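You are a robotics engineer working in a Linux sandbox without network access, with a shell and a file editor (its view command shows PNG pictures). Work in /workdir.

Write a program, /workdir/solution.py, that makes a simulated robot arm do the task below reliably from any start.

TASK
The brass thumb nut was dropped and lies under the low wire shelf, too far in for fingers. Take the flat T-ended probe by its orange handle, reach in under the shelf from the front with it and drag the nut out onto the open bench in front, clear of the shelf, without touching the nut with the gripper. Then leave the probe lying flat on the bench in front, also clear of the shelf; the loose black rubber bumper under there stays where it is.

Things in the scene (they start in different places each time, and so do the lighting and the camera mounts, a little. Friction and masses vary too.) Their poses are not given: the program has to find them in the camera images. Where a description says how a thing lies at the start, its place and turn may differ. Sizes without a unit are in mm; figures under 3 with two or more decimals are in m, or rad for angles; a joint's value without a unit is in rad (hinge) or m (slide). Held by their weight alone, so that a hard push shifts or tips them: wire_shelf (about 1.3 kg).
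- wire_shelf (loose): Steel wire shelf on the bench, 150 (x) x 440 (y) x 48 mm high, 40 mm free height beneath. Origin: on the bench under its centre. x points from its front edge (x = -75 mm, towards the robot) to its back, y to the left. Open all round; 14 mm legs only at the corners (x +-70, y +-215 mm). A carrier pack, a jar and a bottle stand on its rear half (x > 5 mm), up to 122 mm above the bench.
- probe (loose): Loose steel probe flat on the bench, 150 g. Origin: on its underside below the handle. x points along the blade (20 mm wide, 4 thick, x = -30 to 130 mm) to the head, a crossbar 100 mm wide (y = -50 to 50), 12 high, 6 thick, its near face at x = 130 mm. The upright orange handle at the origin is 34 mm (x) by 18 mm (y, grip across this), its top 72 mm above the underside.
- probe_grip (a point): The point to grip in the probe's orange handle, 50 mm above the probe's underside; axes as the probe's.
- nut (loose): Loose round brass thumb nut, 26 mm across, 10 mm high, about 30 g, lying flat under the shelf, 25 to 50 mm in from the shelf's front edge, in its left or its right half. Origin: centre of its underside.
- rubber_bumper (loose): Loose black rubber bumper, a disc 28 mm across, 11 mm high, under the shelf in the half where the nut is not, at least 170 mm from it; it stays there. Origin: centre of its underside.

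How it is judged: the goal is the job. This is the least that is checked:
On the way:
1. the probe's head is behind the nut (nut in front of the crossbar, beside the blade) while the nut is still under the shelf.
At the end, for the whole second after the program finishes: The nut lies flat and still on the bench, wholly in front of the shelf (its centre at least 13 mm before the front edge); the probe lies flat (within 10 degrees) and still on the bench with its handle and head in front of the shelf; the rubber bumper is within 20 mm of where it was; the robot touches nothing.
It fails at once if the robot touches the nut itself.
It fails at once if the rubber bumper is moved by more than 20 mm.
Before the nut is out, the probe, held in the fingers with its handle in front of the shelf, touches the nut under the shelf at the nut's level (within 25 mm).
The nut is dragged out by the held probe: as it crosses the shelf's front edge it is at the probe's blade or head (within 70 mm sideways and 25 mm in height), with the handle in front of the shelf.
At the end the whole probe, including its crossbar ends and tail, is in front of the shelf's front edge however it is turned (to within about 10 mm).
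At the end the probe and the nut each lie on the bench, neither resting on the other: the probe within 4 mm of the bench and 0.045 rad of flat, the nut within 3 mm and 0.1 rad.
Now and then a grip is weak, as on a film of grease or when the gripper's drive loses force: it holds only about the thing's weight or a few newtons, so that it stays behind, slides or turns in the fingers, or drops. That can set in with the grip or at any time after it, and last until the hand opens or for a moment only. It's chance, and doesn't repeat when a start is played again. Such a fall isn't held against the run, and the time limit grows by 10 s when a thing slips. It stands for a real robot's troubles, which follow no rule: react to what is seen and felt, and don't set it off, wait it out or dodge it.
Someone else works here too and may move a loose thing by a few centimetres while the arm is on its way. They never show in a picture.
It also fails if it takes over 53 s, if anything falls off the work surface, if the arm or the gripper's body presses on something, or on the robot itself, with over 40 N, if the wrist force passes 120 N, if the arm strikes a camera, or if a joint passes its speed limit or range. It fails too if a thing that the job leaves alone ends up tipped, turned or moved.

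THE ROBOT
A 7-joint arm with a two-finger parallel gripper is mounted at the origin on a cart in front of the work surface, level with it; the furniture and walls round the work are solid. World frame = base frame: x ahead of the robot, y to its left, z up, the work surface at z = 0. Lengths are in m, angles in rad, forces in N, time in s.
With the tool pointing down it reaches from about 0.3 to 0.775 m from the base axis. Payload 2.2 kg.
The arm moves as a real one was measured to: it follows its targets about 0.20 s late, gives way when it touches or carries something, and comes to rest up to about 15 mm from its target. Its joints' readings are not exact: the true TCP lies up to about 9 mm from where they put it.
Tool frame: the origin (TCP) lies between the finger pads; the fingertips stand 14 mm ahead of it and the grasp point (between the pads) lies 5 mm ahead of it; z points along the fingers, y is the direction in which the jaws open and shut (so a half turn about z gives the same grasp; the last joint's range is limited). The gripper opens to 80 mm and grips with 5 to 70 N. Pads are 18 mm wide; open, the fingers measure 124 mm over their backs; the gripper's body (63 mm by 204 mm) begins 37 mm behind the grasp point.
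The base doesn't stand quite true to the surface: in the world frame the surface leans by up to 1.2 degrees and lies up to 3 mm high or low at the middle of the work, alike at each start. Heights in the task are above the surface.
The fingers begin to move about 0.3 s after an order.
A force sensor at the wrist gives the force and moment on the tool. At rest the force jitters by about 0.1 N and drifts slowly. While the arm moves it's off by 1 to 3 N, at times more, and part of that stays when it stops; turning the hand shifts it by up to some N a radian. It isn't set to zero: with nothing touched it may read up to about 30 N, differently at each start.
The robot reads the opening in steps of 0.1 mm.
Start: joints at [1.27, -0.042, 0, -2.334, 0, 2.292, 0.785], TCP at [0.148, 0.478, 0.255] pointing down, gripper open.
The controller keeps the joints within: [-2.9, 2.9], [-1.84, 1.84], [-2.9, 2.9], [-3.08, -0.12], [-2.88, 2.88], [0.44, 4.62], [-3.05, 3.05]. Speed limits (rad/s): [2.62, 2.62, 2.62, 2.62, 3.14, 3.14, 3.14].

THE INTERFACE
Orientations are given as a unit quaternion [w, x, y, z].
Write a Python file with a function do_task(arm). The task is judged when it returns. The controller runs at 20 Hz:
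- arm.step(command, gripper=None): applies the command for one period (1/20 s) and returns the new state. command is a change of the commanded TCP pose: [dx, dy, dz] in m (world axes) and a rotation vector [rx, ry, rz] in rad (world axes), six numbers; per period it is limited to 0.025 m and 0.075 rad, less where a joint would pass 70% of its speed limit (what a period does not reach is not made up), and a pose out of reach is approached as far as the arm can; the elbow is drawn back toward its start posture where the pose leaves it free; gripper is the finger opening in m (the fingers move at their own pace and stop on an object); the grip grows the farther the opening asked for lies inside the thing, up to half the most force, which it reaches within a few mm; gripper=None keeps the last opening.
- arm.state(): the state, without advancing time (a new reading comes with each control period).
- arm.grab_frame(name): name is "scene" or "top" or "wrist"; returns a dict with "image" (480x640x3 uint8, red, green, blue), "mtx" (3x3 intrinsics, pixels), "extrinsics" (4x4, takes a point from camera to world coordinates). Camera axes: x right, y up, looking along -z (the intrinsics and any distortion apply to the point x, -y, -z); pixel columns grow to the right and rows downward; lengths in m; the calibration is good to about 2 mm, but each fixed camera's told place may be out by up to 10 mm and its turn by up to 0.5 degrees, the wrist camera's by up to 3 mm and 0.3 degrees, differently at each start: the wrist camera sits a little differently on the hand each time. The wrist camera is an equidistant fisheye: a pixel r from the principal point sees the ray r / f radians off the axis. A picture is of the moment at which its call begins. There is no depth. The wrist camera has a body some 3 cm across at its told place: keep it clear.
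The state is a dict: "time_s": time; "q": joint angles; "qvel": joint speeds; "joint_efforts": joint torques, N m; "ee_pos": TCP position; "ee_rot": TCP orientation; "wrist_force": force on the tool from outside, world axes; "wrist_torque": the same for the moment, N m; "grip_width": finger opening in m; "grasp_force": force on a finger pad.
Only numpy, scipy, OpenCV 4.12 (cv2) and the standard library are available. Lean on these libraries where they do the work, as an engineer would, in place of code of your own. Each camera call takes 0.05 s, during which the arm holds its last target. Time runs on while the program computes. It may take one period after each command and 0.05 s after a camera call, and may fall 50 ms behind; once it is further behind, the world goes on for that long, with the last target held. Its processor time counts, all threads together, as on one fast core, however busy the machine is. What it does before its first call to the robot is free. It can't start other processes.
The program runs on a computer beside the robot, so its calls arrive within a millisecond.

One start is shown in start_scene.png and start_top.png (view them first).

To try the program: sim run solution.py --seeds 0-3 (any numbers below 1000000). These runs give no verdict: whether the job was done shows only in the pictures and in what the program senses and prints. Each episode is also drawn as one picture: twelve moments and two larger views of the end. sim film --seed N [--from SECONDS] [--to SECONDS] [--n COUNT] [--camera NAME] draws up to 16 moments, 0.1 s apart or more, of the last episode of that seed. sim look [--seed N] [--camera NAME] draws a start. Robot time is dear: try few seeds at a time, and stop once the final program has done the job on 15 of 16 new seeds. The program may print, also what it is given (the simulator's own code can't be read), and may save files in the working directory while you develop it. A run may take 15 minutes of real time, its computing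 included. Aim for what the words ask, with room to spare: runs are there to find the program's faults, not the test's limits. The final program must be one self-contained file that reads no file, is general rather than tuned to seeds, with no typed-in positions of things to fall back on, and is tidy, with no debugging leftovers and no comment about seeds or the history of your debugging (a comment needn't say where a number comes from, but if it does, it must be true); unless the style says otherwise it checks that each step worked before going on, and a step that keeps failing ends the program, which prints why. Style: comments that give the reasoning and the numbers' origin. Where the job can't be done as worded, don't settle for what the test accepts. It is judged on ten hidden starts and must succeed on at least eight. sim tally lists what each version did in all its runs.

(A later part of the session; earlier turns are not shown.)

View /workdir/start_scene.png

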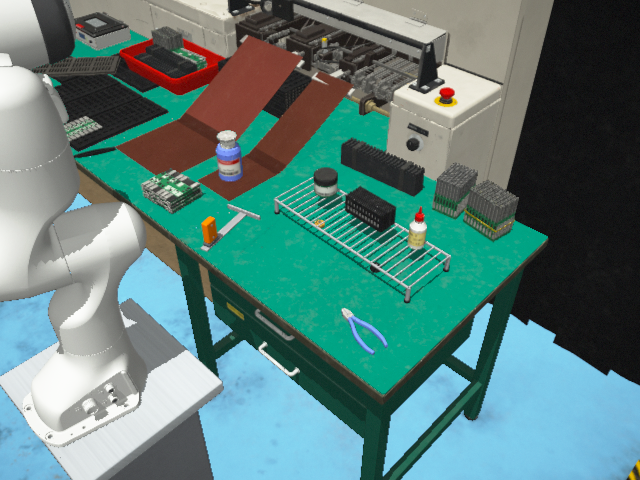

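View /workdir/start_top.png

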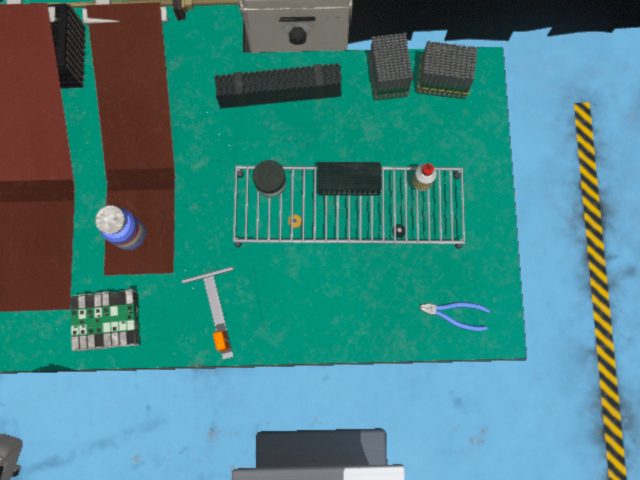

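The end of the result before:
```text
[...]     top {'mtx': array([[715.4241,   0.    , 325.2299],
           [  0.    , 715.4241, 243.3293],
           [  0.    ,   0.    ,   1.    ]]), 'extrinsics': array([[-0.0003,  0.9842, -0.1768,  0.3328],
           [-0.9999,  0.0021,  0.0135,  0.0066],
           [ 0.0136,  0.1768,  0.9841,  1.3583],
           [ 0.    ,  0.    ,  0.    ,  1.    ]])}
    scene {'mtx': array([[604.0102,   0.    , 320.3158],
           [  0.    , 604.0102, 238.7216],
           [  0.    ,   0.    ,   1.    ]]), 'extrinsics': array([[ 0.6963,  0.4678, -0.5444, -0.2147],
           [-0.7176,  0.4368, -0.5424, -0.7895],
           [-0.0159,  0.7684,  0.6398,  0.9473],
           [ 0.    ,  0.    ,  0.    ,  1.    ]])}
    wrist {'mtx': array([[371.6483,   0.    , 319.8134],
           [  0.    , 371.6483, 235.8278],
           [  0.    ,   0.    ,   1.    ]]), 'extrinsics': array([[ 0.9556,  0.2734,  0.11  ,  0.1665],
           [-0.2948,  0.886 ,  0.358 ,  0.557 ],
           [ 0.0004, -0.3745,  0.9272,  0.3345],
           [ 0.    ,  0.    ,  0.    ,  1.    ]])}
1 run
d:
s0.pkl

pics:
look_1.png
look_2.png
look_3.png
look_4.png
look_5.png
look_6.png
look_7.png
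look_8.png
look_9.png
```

```bash
cd /workdir; python3 -c "
import cv2,numpy as np,pickle
D=pickle.load(open('d/s0.pkl','rb'))
I=D['top']['image']
cv2.imwrite('m.png',cv2.resize(I[140:380,160:540,::-1],None,fx=4,fy=4,interpolation=cv2.INTER_CUBIC))
H=cv2.cvtColor(I,cv2.COLOR_RGB2HSV)
for n,(u,v) in dict(handle=(221,341),nut=(292,221),nut2=(299,222),blade=(214,300),mat=(300,300),brown=(140,240),wire=(350,241),bump=(397,231)).items(): print(n,I[v,u],H[v,u])
"
```

View /workdir/m.png

```text
handle [  0 167 139] [ 85 255 167]
nut [226 233 237] [101  12 237]
nut2 [226 234 237] [ 98  12 237]
blade [  0 167 140] [ 85 255 167]
mat [  0 172 143] [ 85 255 172]
brown [ 75  83 143] [116 121 143]
wire [  0 170 141] [ 85 255 170]
bump [ 11 165 137] [ 85 238 165]
```

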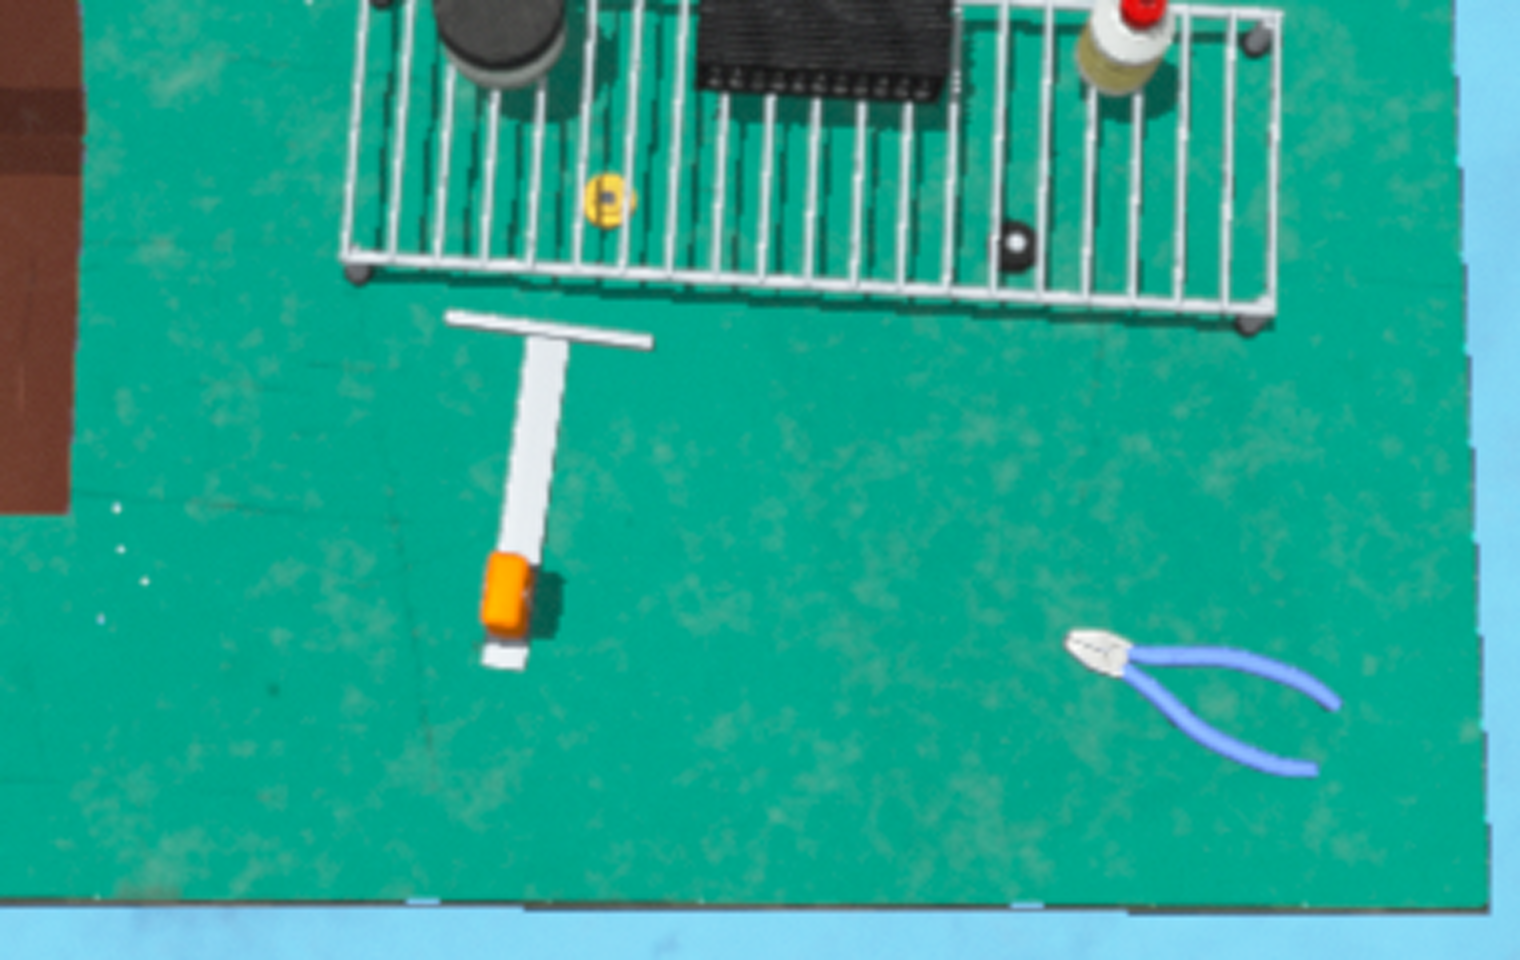

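```bash
cd /workdir; cat > p1.py <<'E'
import numpy as np, pickle, os, cv2
from scipy.spatial.transform import Rotation as Ro
np.set_printoptions(precision=4,suppress=True,linewidth=200)
def rot(s): q=s['ee_rot']; return Ro.from_quat([q[1],q[2],q[3],q[0]])
def back(f,u,v,z):
    K=f['mtx'];E=f['extrinsics'];d=E[:3,:3]@[(u-K[0,2])/K[0,0],-(v-K[1,2])/K[1,1],-1]
    return E[:3,3]+d*(z-E[2,3])/d[2]
def ori(yaw,t=25): return Ro.from_euler('z',yaw)*Ro.from_euler('y',-np.radians(t))*Ro.from_euler('x',np.pi)
def do_task(arm):
    f=arm.grab_frame('top'); s=arm.state()
    h=back(f,160+507/4,140+592/4,.072); c=back(f,160+548/4,140+330/4,.012)
    yaw=np.arctan2(*(c-h)[[1,0]]); print(h,c,yaw)
    C=dict(p=s['ee_pos'].copy(),R=rot(s)); L=[];F={}
    def go(p,R,T,hold,g=None,name=None):
        p0,R0=C['p'].copy(),C['R']; rv=(R*R0.inv()).as_rotvec(); n=int(T*20)
        for i in range(1,n+1+int(hold*20)):
            a=min(1,i/n); a=a*a*(3-2*a)
            pp=p0+a*(p-p0); RR=Ro.from_rotvec(a*rv)*R0
            s=arm.step(np.r_[pp-C['p'],(RR*C['R'].inv()).as_rotvec()],g); C['p'],C['R']=pp,RR
            L.append((s,pp,RR.as_quat()))
        print(name,round(s['time_s'],2),'err',(s['ee_pos']-p)*1e3,np.degrees((rot(s)*R.inv()).as_rotvec()),s['wrist_force'],s['grip_width'],s['grasp_force'],s['q'])
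        if name: F[name]={k:arm.grab_frame(k) for k in('wrist','top','scene')}; F[name]['s']=s
        return s
    R=ori(yaw); ex=np.array([np.cos(yaw),np.sin(yaw),0])
    s=go(np.r_[h[:2],.16]-.02*ex,R,2.2,1,name='hover')
    go(np.r_[h[:2],.11],R,.8,1,name='low')
    go(np.r_[h[:2],.055],R,.8,1,name='at')
    go(np.r_[h[:2],.055],R,.1,1.5,g=0,name='grip')
    go(np.r_[h[:2],.075],R,.5,1,name='lift')
    R=ori(-.05)
    go(np.r_[h[0]-.02,0,.075],R,1,1,name='side')
    go(np.r_[h[0]+.09,0,.068],R,1,1,name='in')
    go(np.r_[h[0]+.09,0,.048],R,2,1,name='down')
    go(np.r_[h[0]-.01,0,.048],R,2,1,name='out')
    go(np.r_[h[0]-.01,0,.048],R,.1,1.5,g=.08,name='open')
    pickle.dump((L,F),open('/workdir/d/e1.pkl','wb'))
E
sim run p1.py --seeds 0; python3 -c "
import cv2,numpy as np,pickle
L,F=pickle.load(open('d/e1.pkl','rb'))
I=[F[k]['wrist']['image'] for k in ('hover','low','at','grip','side','in')]+[F['side']['top']['image'],F['in']['top']['image'],F['in']['scene']['image']]
cv2.imwrite('m.png',np.vstack([np.hstack(I[i*3:i*3+3]) for i in range(3)])[...,::-1])"
```

View /workdir/m.png

```text
seed 0: ran (24.42 s, 0.07 s of it while the program computed)
  peaks (forces smoothed over 0.04 s; joint_speed as a share of its limit): {'wrist_N': 6.12, 'joint_speed': 0.36}
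  printed:
    [0.4818 0.0585 0.072 ] [0.6152 0.0424 0.012 ] -0.12005147247658751
    hover 3.25 err [-4.8902 -2.0146 -0.0458] [-0.9601  0.734  -0.0464] [10.216  -2.3695 -6.887 ] 0.080456 0.0 [ 0.1632  0.0366 -0.1803 -2.6573 -1.1117  3.0821  1.9863]
    low 5.2 err [-4.2228 -0.3376  0.3163] [-0.4018  0.395  -0.1436] [ 9.8587 -2.6662 -7.0223] 0.080456 0.0 [ 0.0797  0.2557 -0.1263 -2.4602 -1.6282  3.1301  2.4964]
    at 7.15 err [-1.5823  0.5924  2.4771] [ 0.1875 -0.0029 -0.6414] [ 9.904  -2.2597 -6.5511] 0.080456 0.0 [-0.298   0.4339  0.2736 -2.3491 -2.0227  2.9914  2.8405]
    grip 8.9 err [1.081  0.5793 2.3602] [ 0.2352 -0.3692 -0.1646] [ 9.5043 -2.359  -6.3409] 0.017854 35.00049591064453 [-0.4028  0.452   0.3755 -2.3509 -2.0227  2.9559  2.8025]
    lift 10.55 err [ 3.3845 -0.4862 -9.5925] [-0.4753 -0.1386 -0.1168] [10.1341 -2.3138 -8.0882] 0.017854 35.00017583370209 [-0.4116  0.4291  0.3827 -2.3644 -1.9475  2.9539  2.7241]
    side 12.7 err [ 1.0927  0.2704 -0.8751] [ 0.1976 -0.1397 -0.0397] [10.0404 -1.9664 -8.3223] 0.017854 34.99961614608765 [-0.7466  0.419   0.5497 -2.4155 -2.1213  3.009   2.6541]
    in 14.85 err [-4.04   -0.7936 -5.0899] [-0.4922  0.3897 -0.3433] [ 9.0575 -2.0172 -5.4021] 0.017854 34.99974489212036 [-0.4699  0.5762  0.3146 -2.1625 -1.601   3.0406  2.1784]
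    down 18.0 err [-3.3354 -0.9481  7.3653] [-0.9959  0.1192  0.0204] [ 9.2699 -1.5385 -3.3428] 0.017854 34.99898314476013 [-0.2807  0.5772  0.1174 -2.1351 -1.6265  3.1236  2.2574]
    out 21.15 err [2.8435 0.0207 2.3281] [-0.0973 -0.2197 -0.4095] [10.4423 -1.5452 -7.2365] 0.017854 35.00034749507904 [-0.7923  0.531   0.6006 -2.3696 -2.1454  2.9274  2.6357]
    open 22.9 err [ 2.0585 -0.3705  2.2388] [-0.0967 -0.3998 -0.1283] [10.0547 -1.6232 -6.6178] 0.08000399999999999 0.0 [-0.8468  0.548   0.6494 -2.3781 -2.1454  2.9046  2.6088]
seed 0 drawn, picture: /workdir/pics/film_2_0.png
1 run
```

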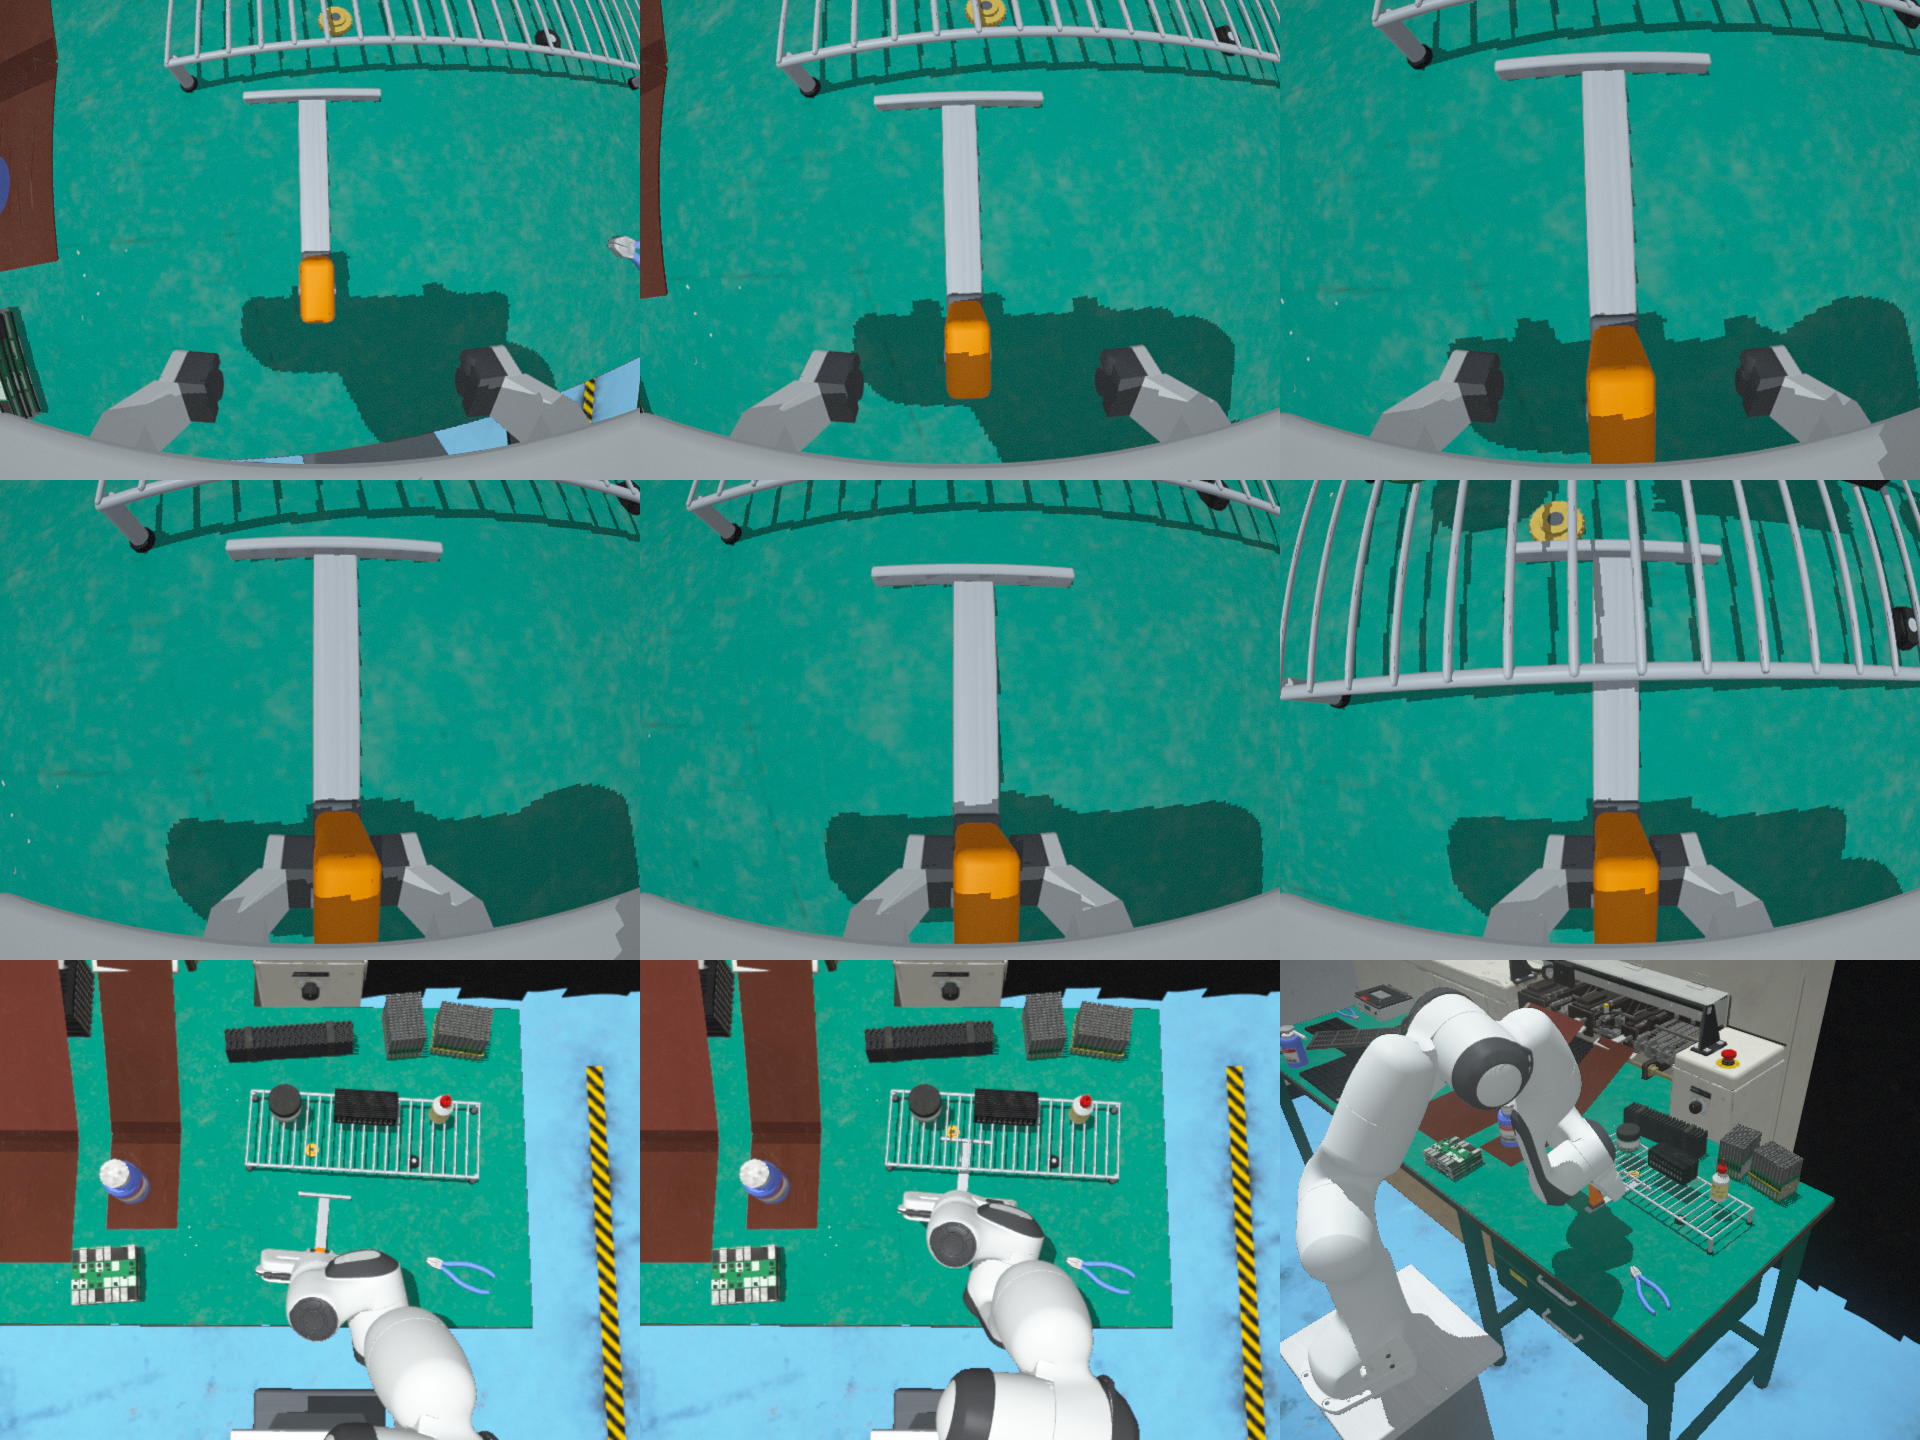

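```bash
cd /workdir; mkdir -p looks; for s in $(seq 10 49); do f=$(sim look --seed $s --camera top | awk '{print $2}'); mv $f looks/$s.png; done; for s in 1 2 3 4 5 6 7 8; do cp pics/look_$s.png looks/$s.png; done; python3 -c "
import cv2,numpy as np,pickle
I=[cv2.imread(f'looks/{i}.png')[110:380,140:540] for i in range(10,40)]
cv2.imwrite('m.png',np.vstack([np.hstack(I[i*5:i*5+5]) for i in range(6)]))
L,F=pickle.load(open('d/e1.pkl','rb'))
a=cv2.resize(F['low']['wrist']['image'][0:420,200:460],None,fx=2,fy=2)
b=cv2.resize(F['lift']['wrist']['image'][40:460,200:460],None,fx=2,fy=2)
c=cv2.resize(F['in']['wrist']['image'][0:210,220:350],None,fx=4,fy=4)
cv2.imwrite('m2.png',np.hstack([a,b,c])[...,::-1])
"
```

View /workdir/m.png

View /workdir/m2.png

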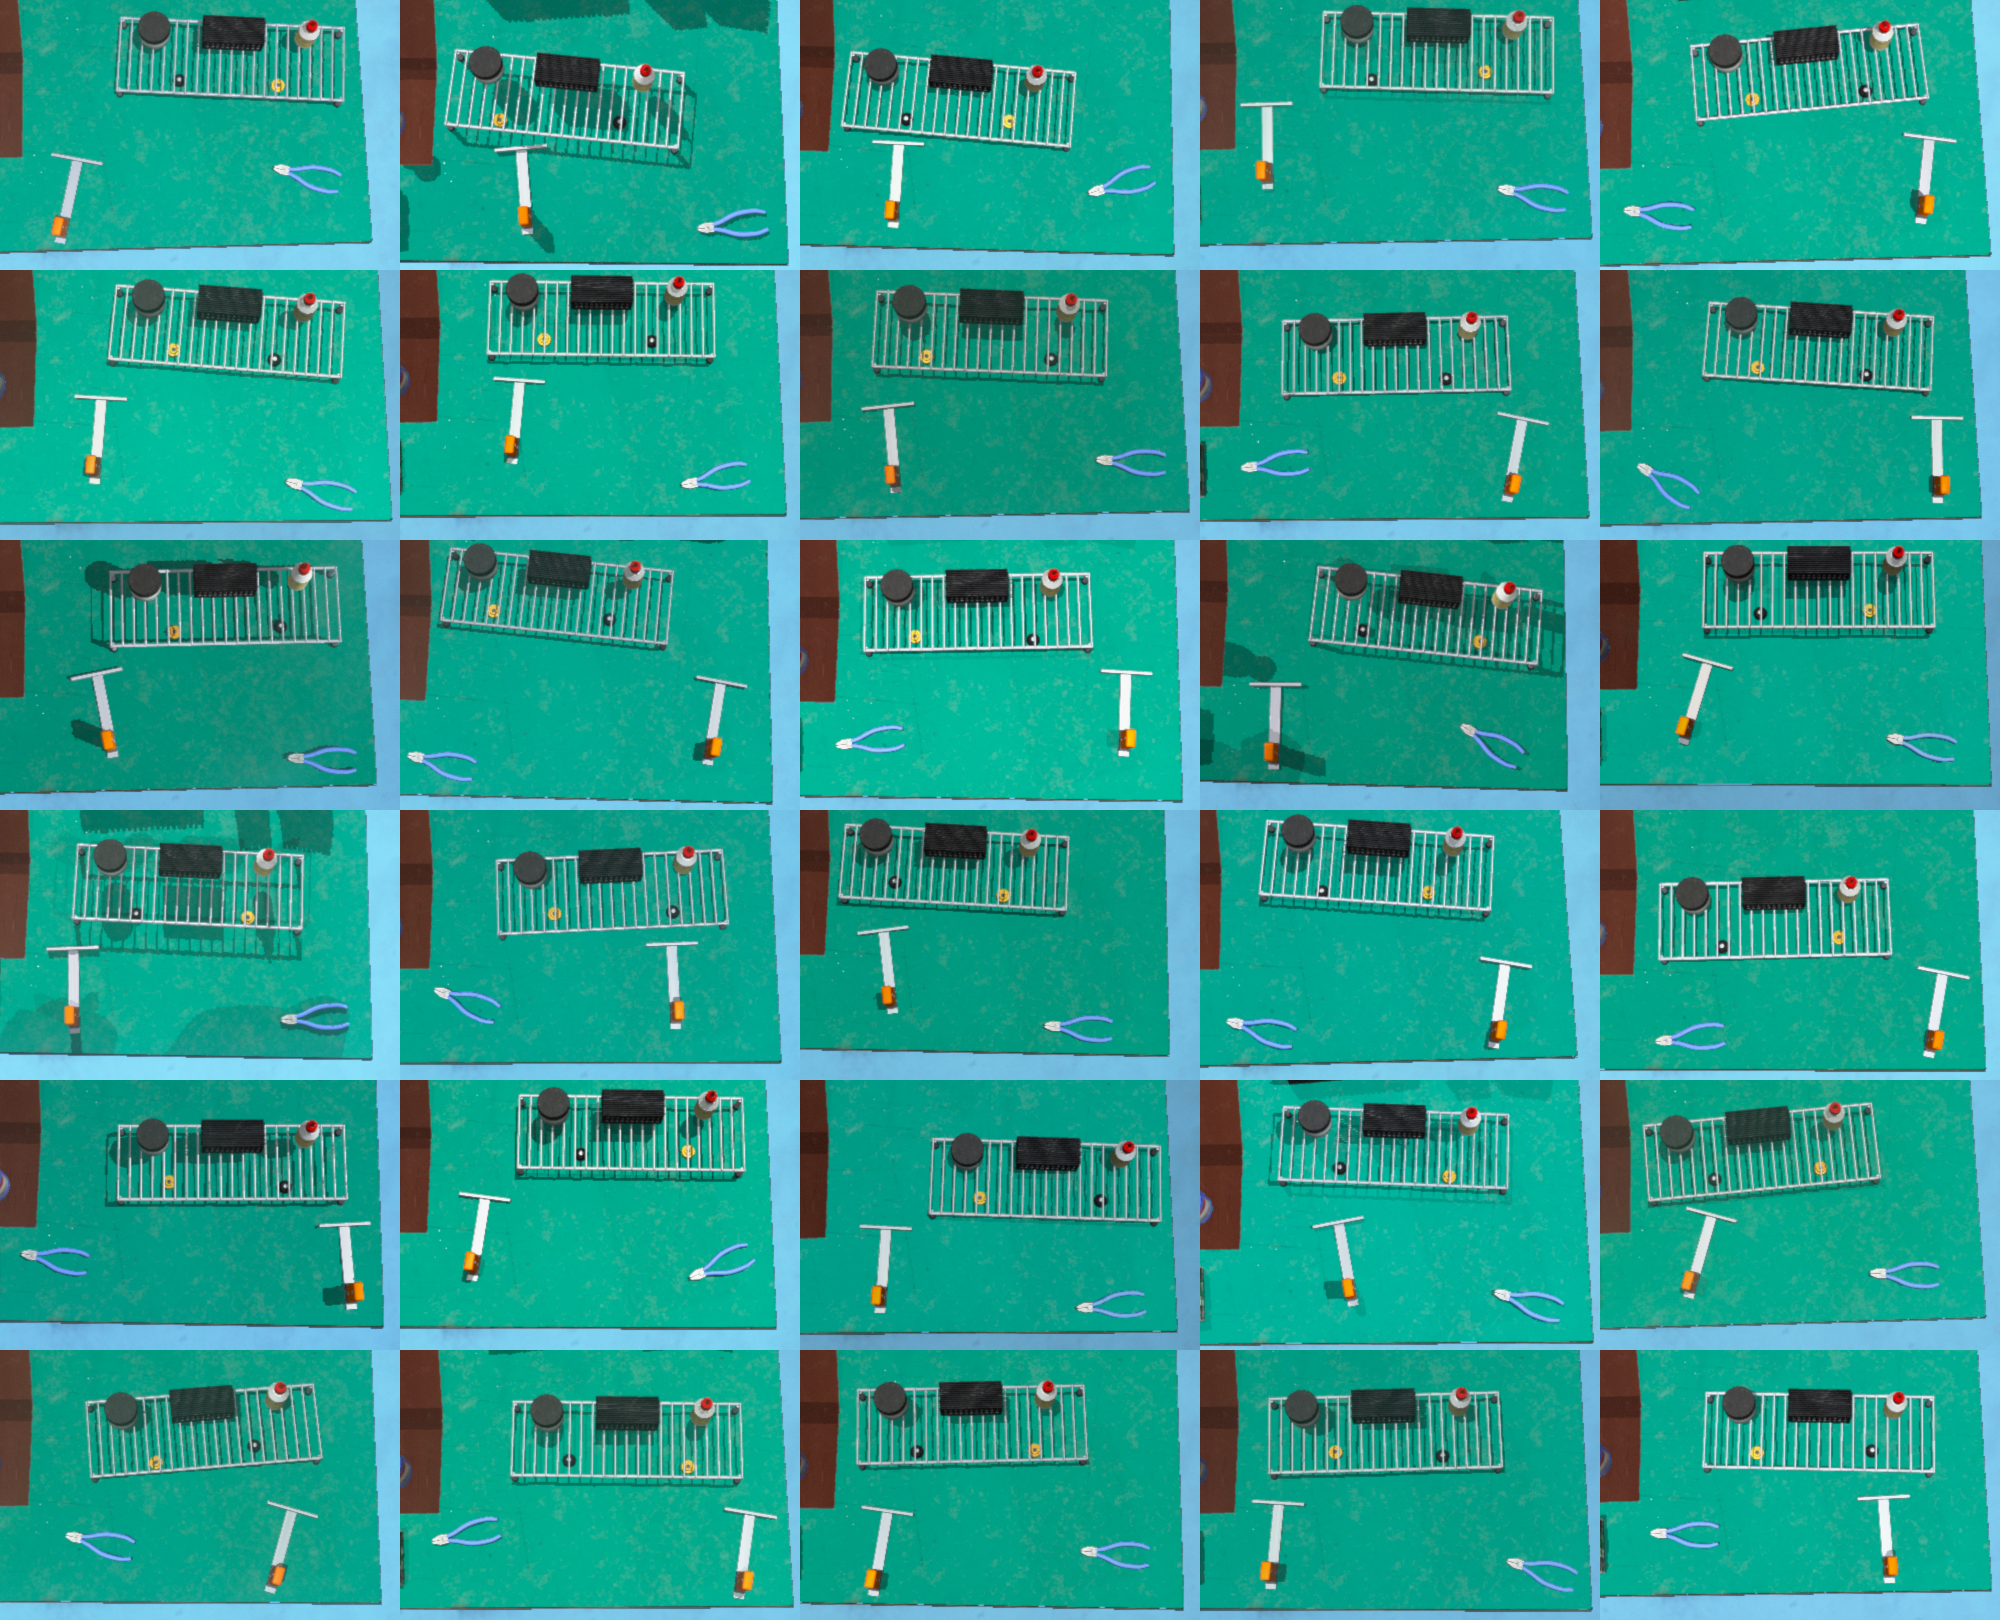

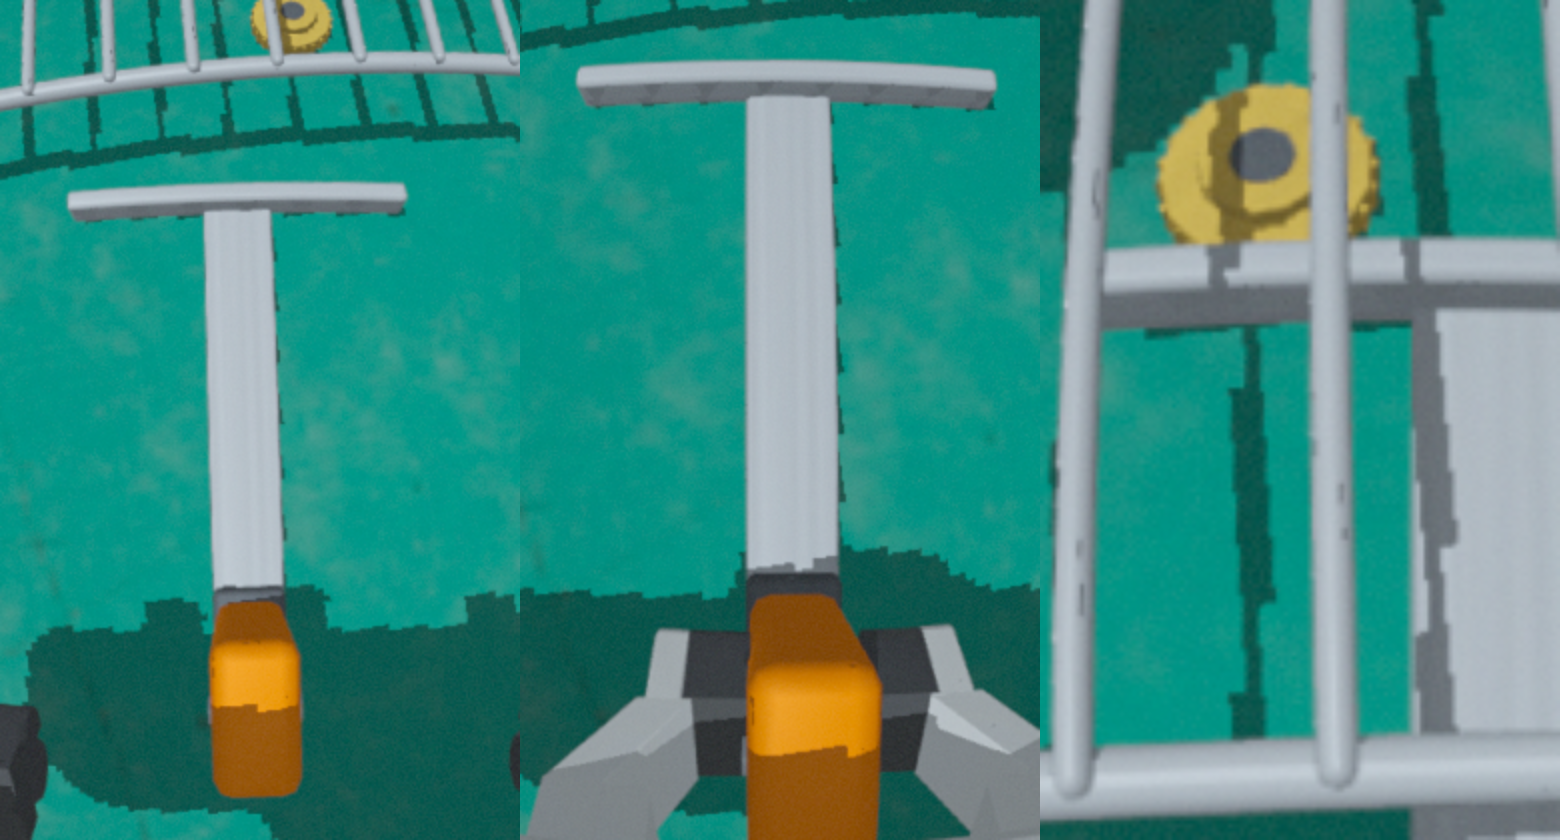

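```bash
cd /workdir; cat > c.py <<'E'
import cv2,numpy as np,glob,pickle
def st(I,name):
    H=cv2.cvtColor(I,cv2.COLOR_RGB2HSV)
    m=cv2.inRange(H,(8,70,70),(38,255,255))
    n,l,s,c=cv2.connectedComponentsWithStats(m)
    o=[]
    for i in range(1,n):
        if s[i,4]>25: o.append((tuple(c[i].astype(int).tolist()),int(s[i,4]),np.percentile(H[l==i][:,0],[10,50,90]).astype(int).tolist(),np.percentile(H[l==i][:,1],[10,50,90]).astype(int).tolist()))
    print(name,o)
for f in sorted(glob.glob('looks/*'))[:32]: st(cv2.imread(f)[110:370,150:530,::-1].copy(),f[6:8])
L,F=pickle.load(open('d/e1.pkl','rb'))
for k in F: st(F[k]['wrist']['image'],k)
I=F['hover']['wrist']['image'].astype(float)
print(np.percentile((I[120:280,360:560,0]/I[120:280,360:560,1]),[50,90,99,100]),np.percentile((I[310:350,360:450,0]/I[310:350,360:450,1]),[50,90,99,100]),I[150,312],I[100,10])
E
python3 c.py
```

```text
1. [((6, 13), 172, [8, 8, 9], [139, 156, 162]), ((7, 37), 57, [8, 8, 9], [138, 155, 161]), ((212, 58), 84, [25, 27, 28], [81, 101, 114]), ((10, 68), 93, [8, 8, 9], [130, 156, 162]), ((10, 94), 36, [8, 8, 8], [119, 156, 161]), ((3, 110), 124, [8, 8, 8], [148, 156, 162]), ((208, 102), 114, [19, 20, 21], [113, 176, 185]), ((8, 132), 149, [8, 8, 9], [133, 153, 161]), ((324, 183), 310, [13, 15, 18], [139, 255, 255])]
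10 [((5, 73), 914, [8, 8, 9], [107, 120, 135]), ((292, 41), 104, [25, 26, 27], [79, 101, 110]), ((269, 85), 79, [20, 23, 26], [98, 166, 183]), ((262, 85), 36, [20, 23, 25], [110, 154, 177]), ((49, 226), 265, [11, 14, 17], [120, 205, 222])]
11 [((230, 86), 79, [26, 27, 29], [77, 95, 106]), ((88, 119), 104, [21, 22, 23], [110, 170, 182]), ((9, 162), 42, [8, 9, 12], [100, 107, 151]), ((114, 216), 248, [12, 16, 17], [134, 255, 255])]
12 [((222, 86), 66, [27, 28, 29], [75, 95, 107]), ((16, 85), 27, [8, 8, 8], [139, 163, 167]), ((3, 96), 40, [8, 8, 8], [156, 162, 165]), ((198, 120), 107, [22, 27, 29], [112, 151, 164]), ((2, 134), 32, [8, 8, 8], [158, 165, 169]), ((81, 209), 251, [13, 17, 21], [139, 255, 255])]
13 [((11, 21), 922, [8, 9, 10], [117, 125, 131]), ((299, 32), 94, [31, 32, 34], [75, 84, 91]), ((12, 101), 1880, [8, 8, 9], [110, 118, 125]), ((269, 71), 31, [22, 23, 31], [109, 148, 167]), ((277, 72), 76, [22, 24, 26], [103, 160, 167]), ((52, 171), 285, [13, 15, 18], [134, 218, 245])]
14 [((267, 43), 112, [25, 26, 27], [79, 102, 111]), ((138, 99), 65, [20, 21, 24], [104, 169, 183]), ((145, 98), 49, [21, 23, 28], [109, 166, 179]), ((315, 205), 299, [13, 16, 20], [161, 255, 255])]
15 [((11, 25), 1216, [8, 9, 11], [118, 127, 135]), ((291, 45), 85, [34, 36, 38], [75, 81, 88]), ((11, 112), 2043, [9, 10, 12], [101, 110, 119]), ((163, 79), 107, [23, 26, 29], [104, 152, 161]), ((81, 195), 262, [13, 16, 20], [105, 187, 208])]
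16 [((12, 4), 35, [8, 8, 8], [145, 153, 160]), ((24, 11), 34, [8, 8, 10], [131, 156, 163]), ((262, 28), 104, [27, 28, 29], [79, 99, 112]), ((25, 30), 26, [8, 8, 9], [130, 150, 159]), ((12, 38), 93, [8, 8, 8], [152, 159, 165]), ((25, 44), 36, [8, 8, 9], [128, 158, 163]), ((130, 69), 61, [23, 26, 29], [102, 168, 179]), ((137, 69), 49, [23, 25, 28], [114, 169, 184]), ((10, 71), 32, [8, 8, 9], [151, 158, 170]), ((27, 75), 32, [8, 8, 9], [124, 139, 163]), ((9, 93), 27, [8, 8, 8], [152, 159, 163]), ((25, 135), 31, [8, 8, 9], [126, 132, 164]), ((11, 138), 40, [8, 8, 8], [155, 159, 165]), ((7, 147), 39, [8, 8, 8], [150, 159, 162]), ((100, 175), 252, [12, 17, 20], [131, 255, 255])]
17 [((9, 22), 770, [8, 9, 10], [129, 139, 145]), ((253, 45), 92, [29, 31, 33], [74, 86, 96]), ((10, 110), 1383, [8, 8, 9], [117, 126, 133]), ((115, 86), 118, [21, 23, 25], [96, 162, 172]), ((81, 204), 251, [12, 14, 15], [118, 215, 227])]
18 [((256, 63), 85, [26, 27, 28], [83, 99, 111]), ((14, 80), 44, [8, 8, 8], [145, 151, 155]), ((12, 99), 48, [8, 8, 8], [145, 149, 154]), ((125, 107), 56, [21, 23, 29], [111, 168, 185]), ((132, 107), 59, [20, 21, 24], [121, 176, 187]), ((302, 214), 274, [12, 15, 19], [148, 255, 255])]
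19 [((9, 29), 947, [8, 8, 9], [120, 127, 135]), ((280, 59), 92, [26, 27, 28], [81, 98, 110]), ((10, 113), 1450, [8, 8, 10], [107, 116, 123]), ((145, 97), 84, [21, 22, 26], [102, 165, 174]), ((331, 215), 294, [12, 15, 18], [145, 253, 255])]
2. [((308, 34), 115, [26, 27, 28], [81, 105, 113]), ((14, 77), 115, [8, 8, 8], [149, 155, 159]), ((289, 78), 110, [20, 22, 24], [100, 168, 183]), ((10, 140), 313, [8, 8, 8], [143, 154, 160]), ((70, 214), 271, [12, 16, 21], [142, 255, 255])]
20 [((285, 43), 96, [28, 30, 31], [74, 87, 96]), ((4, 76), 50, [8, 8, 9], [144, 150, 155]), ((163, 91), 112, [19, 20, 21], [100, 171, 180]), ((3, 92), 30, [8, 8, 8], [141, 144, 150]), ((97, 199), 250, [13, 16, 17], [142, 255, 255])]
21 [((9, 27), 921, [8, 8, 10], [112, 118, 124]), ((220, 43), 46, [34, 36, 38], [71, 77, 87]), ((9, 115), 1116, [8, 8, 10], [102, 110, 119]), ((83, 70), 106, [21, 22, 24], [93, 154, 167]), ((303, 207), 279, [11, 15, 20], [140, 255, 255])]
22 [((237, 50), 86, [25, 26, 27], [87, 103, 114]), ((104, 96), 105, [22, 25, 27], [122, 167, 181]), ((317, 198), 285, [12, 18, 24], [145, 255, 255])]
23 [((3, 17), 49, [8, 8, 8], [149, 157, 164]), ((289, 61), 104, [25, 26, 27], [85, 106, 116]), ((266, 100), 80, [20, 21, 28], [105, 176, 187]), ((273, 101), 36, [18, 21, 26], [84, 159, 181]), ((60, 211), 268, [11, 14, 15], [150, 255, 255])]
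24 [((259, 70), 105, [23, 25, 27], [109, 162, 176]), ((27, 74), 27, [8, 8, 10], [84, 131, 168]), ((16, 91), 151, [8, 8, 9], [128, 154, 162]), ((73, 186), 252, [12, 19, 22], [156, 252, 255])]
25 [((8, 22), 607, [8, 8, 9], [123, 132, 138]), ((9, 102), 818, [8, 8, 9], [105, 116, 125]), ((250, 59), 78, [30, 31, 32], [72, 81, 90]), ((239, 107), 85, [22, 23, 27], [104, 151, 162]), ((60, 205), 258, [11, 15, 17], [109, 205, 226])]
26 [((10, 27), 615, [8, 8, 9], [140, 150, 155]), ((270, 57), 76, [30, 32, 33], [74, 83, 89]), ((10, 113), 894, [8, 8, 9], [135, 146, 153]), ((140, 103), 58, [21, 22, 27], [119, 164, 173]), ((147, 103), 46, [22, 22, 23], [91, 156, 170]), ((267, 200), 249, [12, 16, 19], [128, 211, 231])]
27 [((14, 11), 40, [8, 8, 9], [132, 151, 161]), ((217, 41), 87, [26, 28, 29], [78, 100, 110]), ((8, 68), 92, [8, 8, 9], [154, 162, 169]), ((4, 83), 48, [8, 8, 9], [155, 162, 167]), ((193, 85), 112, [21, 22, 23], [100, 178, 191]), ((1, 96), 35, [8, 8, 8], [156, 164, 171]), ((77, 185), 253, [12, 15, 17], [128, 255, 255])]
28 [((240, 39), 93, [27, 28, 30], [73, 94, 103]), ((217, 82), 105, [22, 22, 25], [111, 167, 177]), ((288, 220), 282, [12, 16, 20], [126, 255, 255])]
29 [((235, 87), 75, [26, 26, 27], [76, 100, 111]), ((7, 117), 206, [8, 8, 8], [150, 155, 160]), ((22, 109), 34, [8, 8, 9], [133, 150, 160]), ((227, 127), 111, [20, 22, 24], [95, 175, 188]), ((8, 143), 69, [8, 8, 8], [150, 154, 158]), ((5, 161), 32, [8, 8, 8], [142, 152, 157]), ((324, 229), 297, [11, 15, 18], [139, 255, 255])]
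3. [((244, 34), 87, [26, 27, 28], [78, 96, 105]), ((236, 75), 106, [20, 21, 23], [103, 167, 177]), ((335, 171), 295, [12, 15, 19], [160, 255, 255])]
30 [((16, 20), 601, [8, 8, 9], [123, 132, 139]), ((292, 61), 89, [27, 28, 29], [78, 96, 105]), ((21, 72), 149, [8, 8, 9], [112, 129, 135]), ((9, 99), 26, [8, 8, 8], [119, 127, 132]), ((158, 101), 103, [22, 23, 24], [106, 160, 170]), ((10, 133), 26, [8, 8, 8], [119, 123, 129]), ((344, 211), 298, [13, 15, 18], [171, 255, 255])]
31 [((4, 7), 64, [8, 8, 8], [141, 149, 155]), ((12, 4), 27, [8, 8, 8], [149, 155, 159]), ((16, 17), 30, [8, 8, 10], [124, 148, 156]), ((291, 32), 112, [27, 28, 30], [79, 101, 111]), ((281, 71), 56, [22, 23, 29], [107, 160, 180]), ((274, 71), 56, [21, 25, 27], [121, 169, 177]), ((14, 143), 31, [8, 8, 9], [129, 152, 164]), ((60, 181), 265, [12, 16, 20], [137, 225, 255])]
32 [((11, 4), 30, [8, 8, 8], [137, 166, 173]), ((3, 9), 45, [8, 8, 8], [154, 163, 172]), ((12, 37), 32, [8, 8, 9], [131, 164, 173]), ((5, 80), 36, [8, 8, 8], [161, 167, 177]), ((311, 83), 35, [27, 30, 31], [77, 94, 105]), ((14, 97), 28, [8, 8, 9], [130, 161, 170]), ((2, 100), 37, [8, 8, 8], [160, 165, 175]), ((171, 118), 86, [22, 23, 26], [105, 165, 175]), ((67, 215), 253, [12, 18, 21], [134, 255, 255])]
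33 [((256, 49), 82, [28, 29, 31], [75, 89, 100]), ((235, 96), 67, [21, 23, 32], [104, 172, 182]), ((242, 96), 47, [21, 24, 26], [114, 163, 178]), ((9, 118), 26, [8, 8, 8], [159, 166, 172]), ((16, 128), 31, [8, 8, 8], [161, 166, 171]), ((138, 208), 228, [11, 17, 20], [139, 255, 255])]
34 [((8, 23), 790, [9, 10, 11], [116, 123, 129]), ((221, 44), 66, [34, 36, 37], [71, 80, 85]), ((9, 104), 1750, [8, 9, 11], [103, 113, 122]), ((206, 88), 61, [20, 21, 26], [116, 160, 171]), ((213, 87), 55, [20, 21, 25], [101, 155, 170]), ((78, 200), 251, [13, 16, 18], [116, 208, 216])]
35 [((9, 75), 3006, [8, 9, 11], [103, 115, 126]), ((261, 53), 73, [32, 35, 37], [75, 83, 88]), ((144, 112), 99, [22, 23, 25], [93, 154, 168]), ((266, 225), 240, [11, 14, 16], [100, 197, 209])]
36 [((13, 17), 32, [8, 8, 8], [142, 152, 161]), ((26, 18), 26, [8, 8, 9], [133, 149, 159]), ((27, 31), 36, [8, 8, 9], [131, 150, 158]), ((18, 38), 29, [8, 8, 8], [149, 152, 157]), ((13, 46), 35, [8, 8, 8], [150, 154, 159]), ((18, 111), 1783, [8, 8, 9], [129, 138, 147]), ((288, 69), 89, [31, 33, 34], [75, 86, 94]), ((278, 116), 103, [21, 22, 27], [100, 163, 173]), ((334, 230), 294, [11, 16, 21], [122, 206, 231])]
37 [((16, 15), 332, [8, 8, 9], [156, 164, 171]), ((25, 42), 53, [8, 8, 9], [135, 161, 168]), ((13, 46), 61, [8, 8, 8], [156, 164, 171]), ((232, 52), 87, [27, 28, 30], [80, 100, 112]), ((10, 109), 367, [8, 8, 9], [158, 165, 173]), ((8, 82), 29, [8, 8, 9], [155, 160, 174]), ((24, 91), 40, [8, 8, 10], [100, 161, 172]), ((224, 99), 106, [19, 20, 21], [115, 172, 181]), ((23, 112), 27, [8, 8, 9], [135, 165, 169]), ((3, 145), 76, [8, 8, 9], [160, 166, 171]), ((13, 149), 36, [8, 8, 8], [156, 166, 172]), ((62, 228), 269, [12, 18, 21], [138, 249, 255])]
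38 [((13, 28), 961, [8, 8, 9], [136, 144, 152]), ((245, 59), 68, [32, 34, 36], [74, 81, 89]), ((13, 124), 1034, [8, 8, 9], [130, 139, 146]), ((123, 101), 93, [21, 22, 25], [95, 162, 174]), ((57, 221), 285, [12, 17, 20], [119, 223, 250])]
hover [((23, 5), 87, [8, 8, 9], [124, 134, 143]), ((46, 12), 26, [8, 8, 9], [118, 132, 138]), ((338, 21), 518, [23, 24, 24], [115, 143, 152]), ((30, 16), 31, [8, 8, 9], [123, 135, 144]), ((320, 21), 60, [23, 24, 25], [96, 136, 151]), ((22, 37), 34, [8, 8, 9], [126, 135, 144]), ((22, 97), 48, [8, 8, 9], [121, 132, 141]), ((41, 119), 30, [8, 8, 9], [124, 130, 137]), ((24, 142), 69, [8, 8, 9], [120, 130, 140]), ((25, 187), 33, [8, 8, 9], [125, 133, 141]), ((19, 200), 29, [8, 8, 9], [121, 129, 139]), ((24, 211), 47, [8, 8, 9], [124, 130, 138]), ((33, 217), 27, [8, 8, 9], [124, 130, 135]), ((26, 229), 77, [8, 8, 9], [122, 130, 140]), ((25, 257), 33, [8, 8, 9], [119, 129, 138]), ((316, 289), 2242, [16, 19, 19], [204, 227, 255]), ((589, 385), 71, [24, 26, 27], [127, 236, 255]), ((588, 396), 81, [25, 26, 27], [122, 230, 255]), ((587, 408), 78, [24, 26, 27], [125, 233, 255])]
low [((329, 11), 136, [23, 24, 25], [98, 142, 152]), ((352, 13), 541, [23, 24, 24], [121, 144, 153]), ((16, 16), 34, [8, 8, 9], [123, 133, 141]), ((9, 99), 97, [8, 8, 9], [125, 133, 144]), ((7, 128), 35, [8, 8, 9], [118, 129, 139]), ((6, 279), 30, [8, 8, 9], [122, 127, 140]), ((327, 350), 4143, [15, 16, 19], [214, 233, 255])]
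at [((339, 397), 8594, [15, 16, 19], [220, 242, 255])]
grip [((344, 400), 8198, [15, 16, 19], [219, 242, 255])]
lift [((344, 403), 7879, [15, 16, 19], [215, 237, 255])]
side [((344, 405), 7533, [15, 16, 18], [211, 235, 255])]
in [((268, 42), 1117, [23, 24, 24], [132, 144, 152]), ((299, 44), 173, [23, 24, 24], [119, 144, 153]), ((343, 401), 7821, [15, 16, 19], [219, 241, 255])]
down [((268, 35), 1205, [23, 24, 24], [129, 144, 153]), ((300, 37), 161, [23, 24, 26], [98, 144, 153]), ((345, 403), 8064, [15, 16, 19], [219, 244, 255])]
out [((346, 400), 8876, [15, 16, 19], [220, 246, 255])]
open [((344, 400), 8977, [15, 17, 19], [220, 246, 255])]
[0.12337662 0.25827815 0.36305732 0.4875    ] [0.15730337 0.25274725 0.31868132 0.38461538] [184. 195. 202.] [89. 52. 43.]
```

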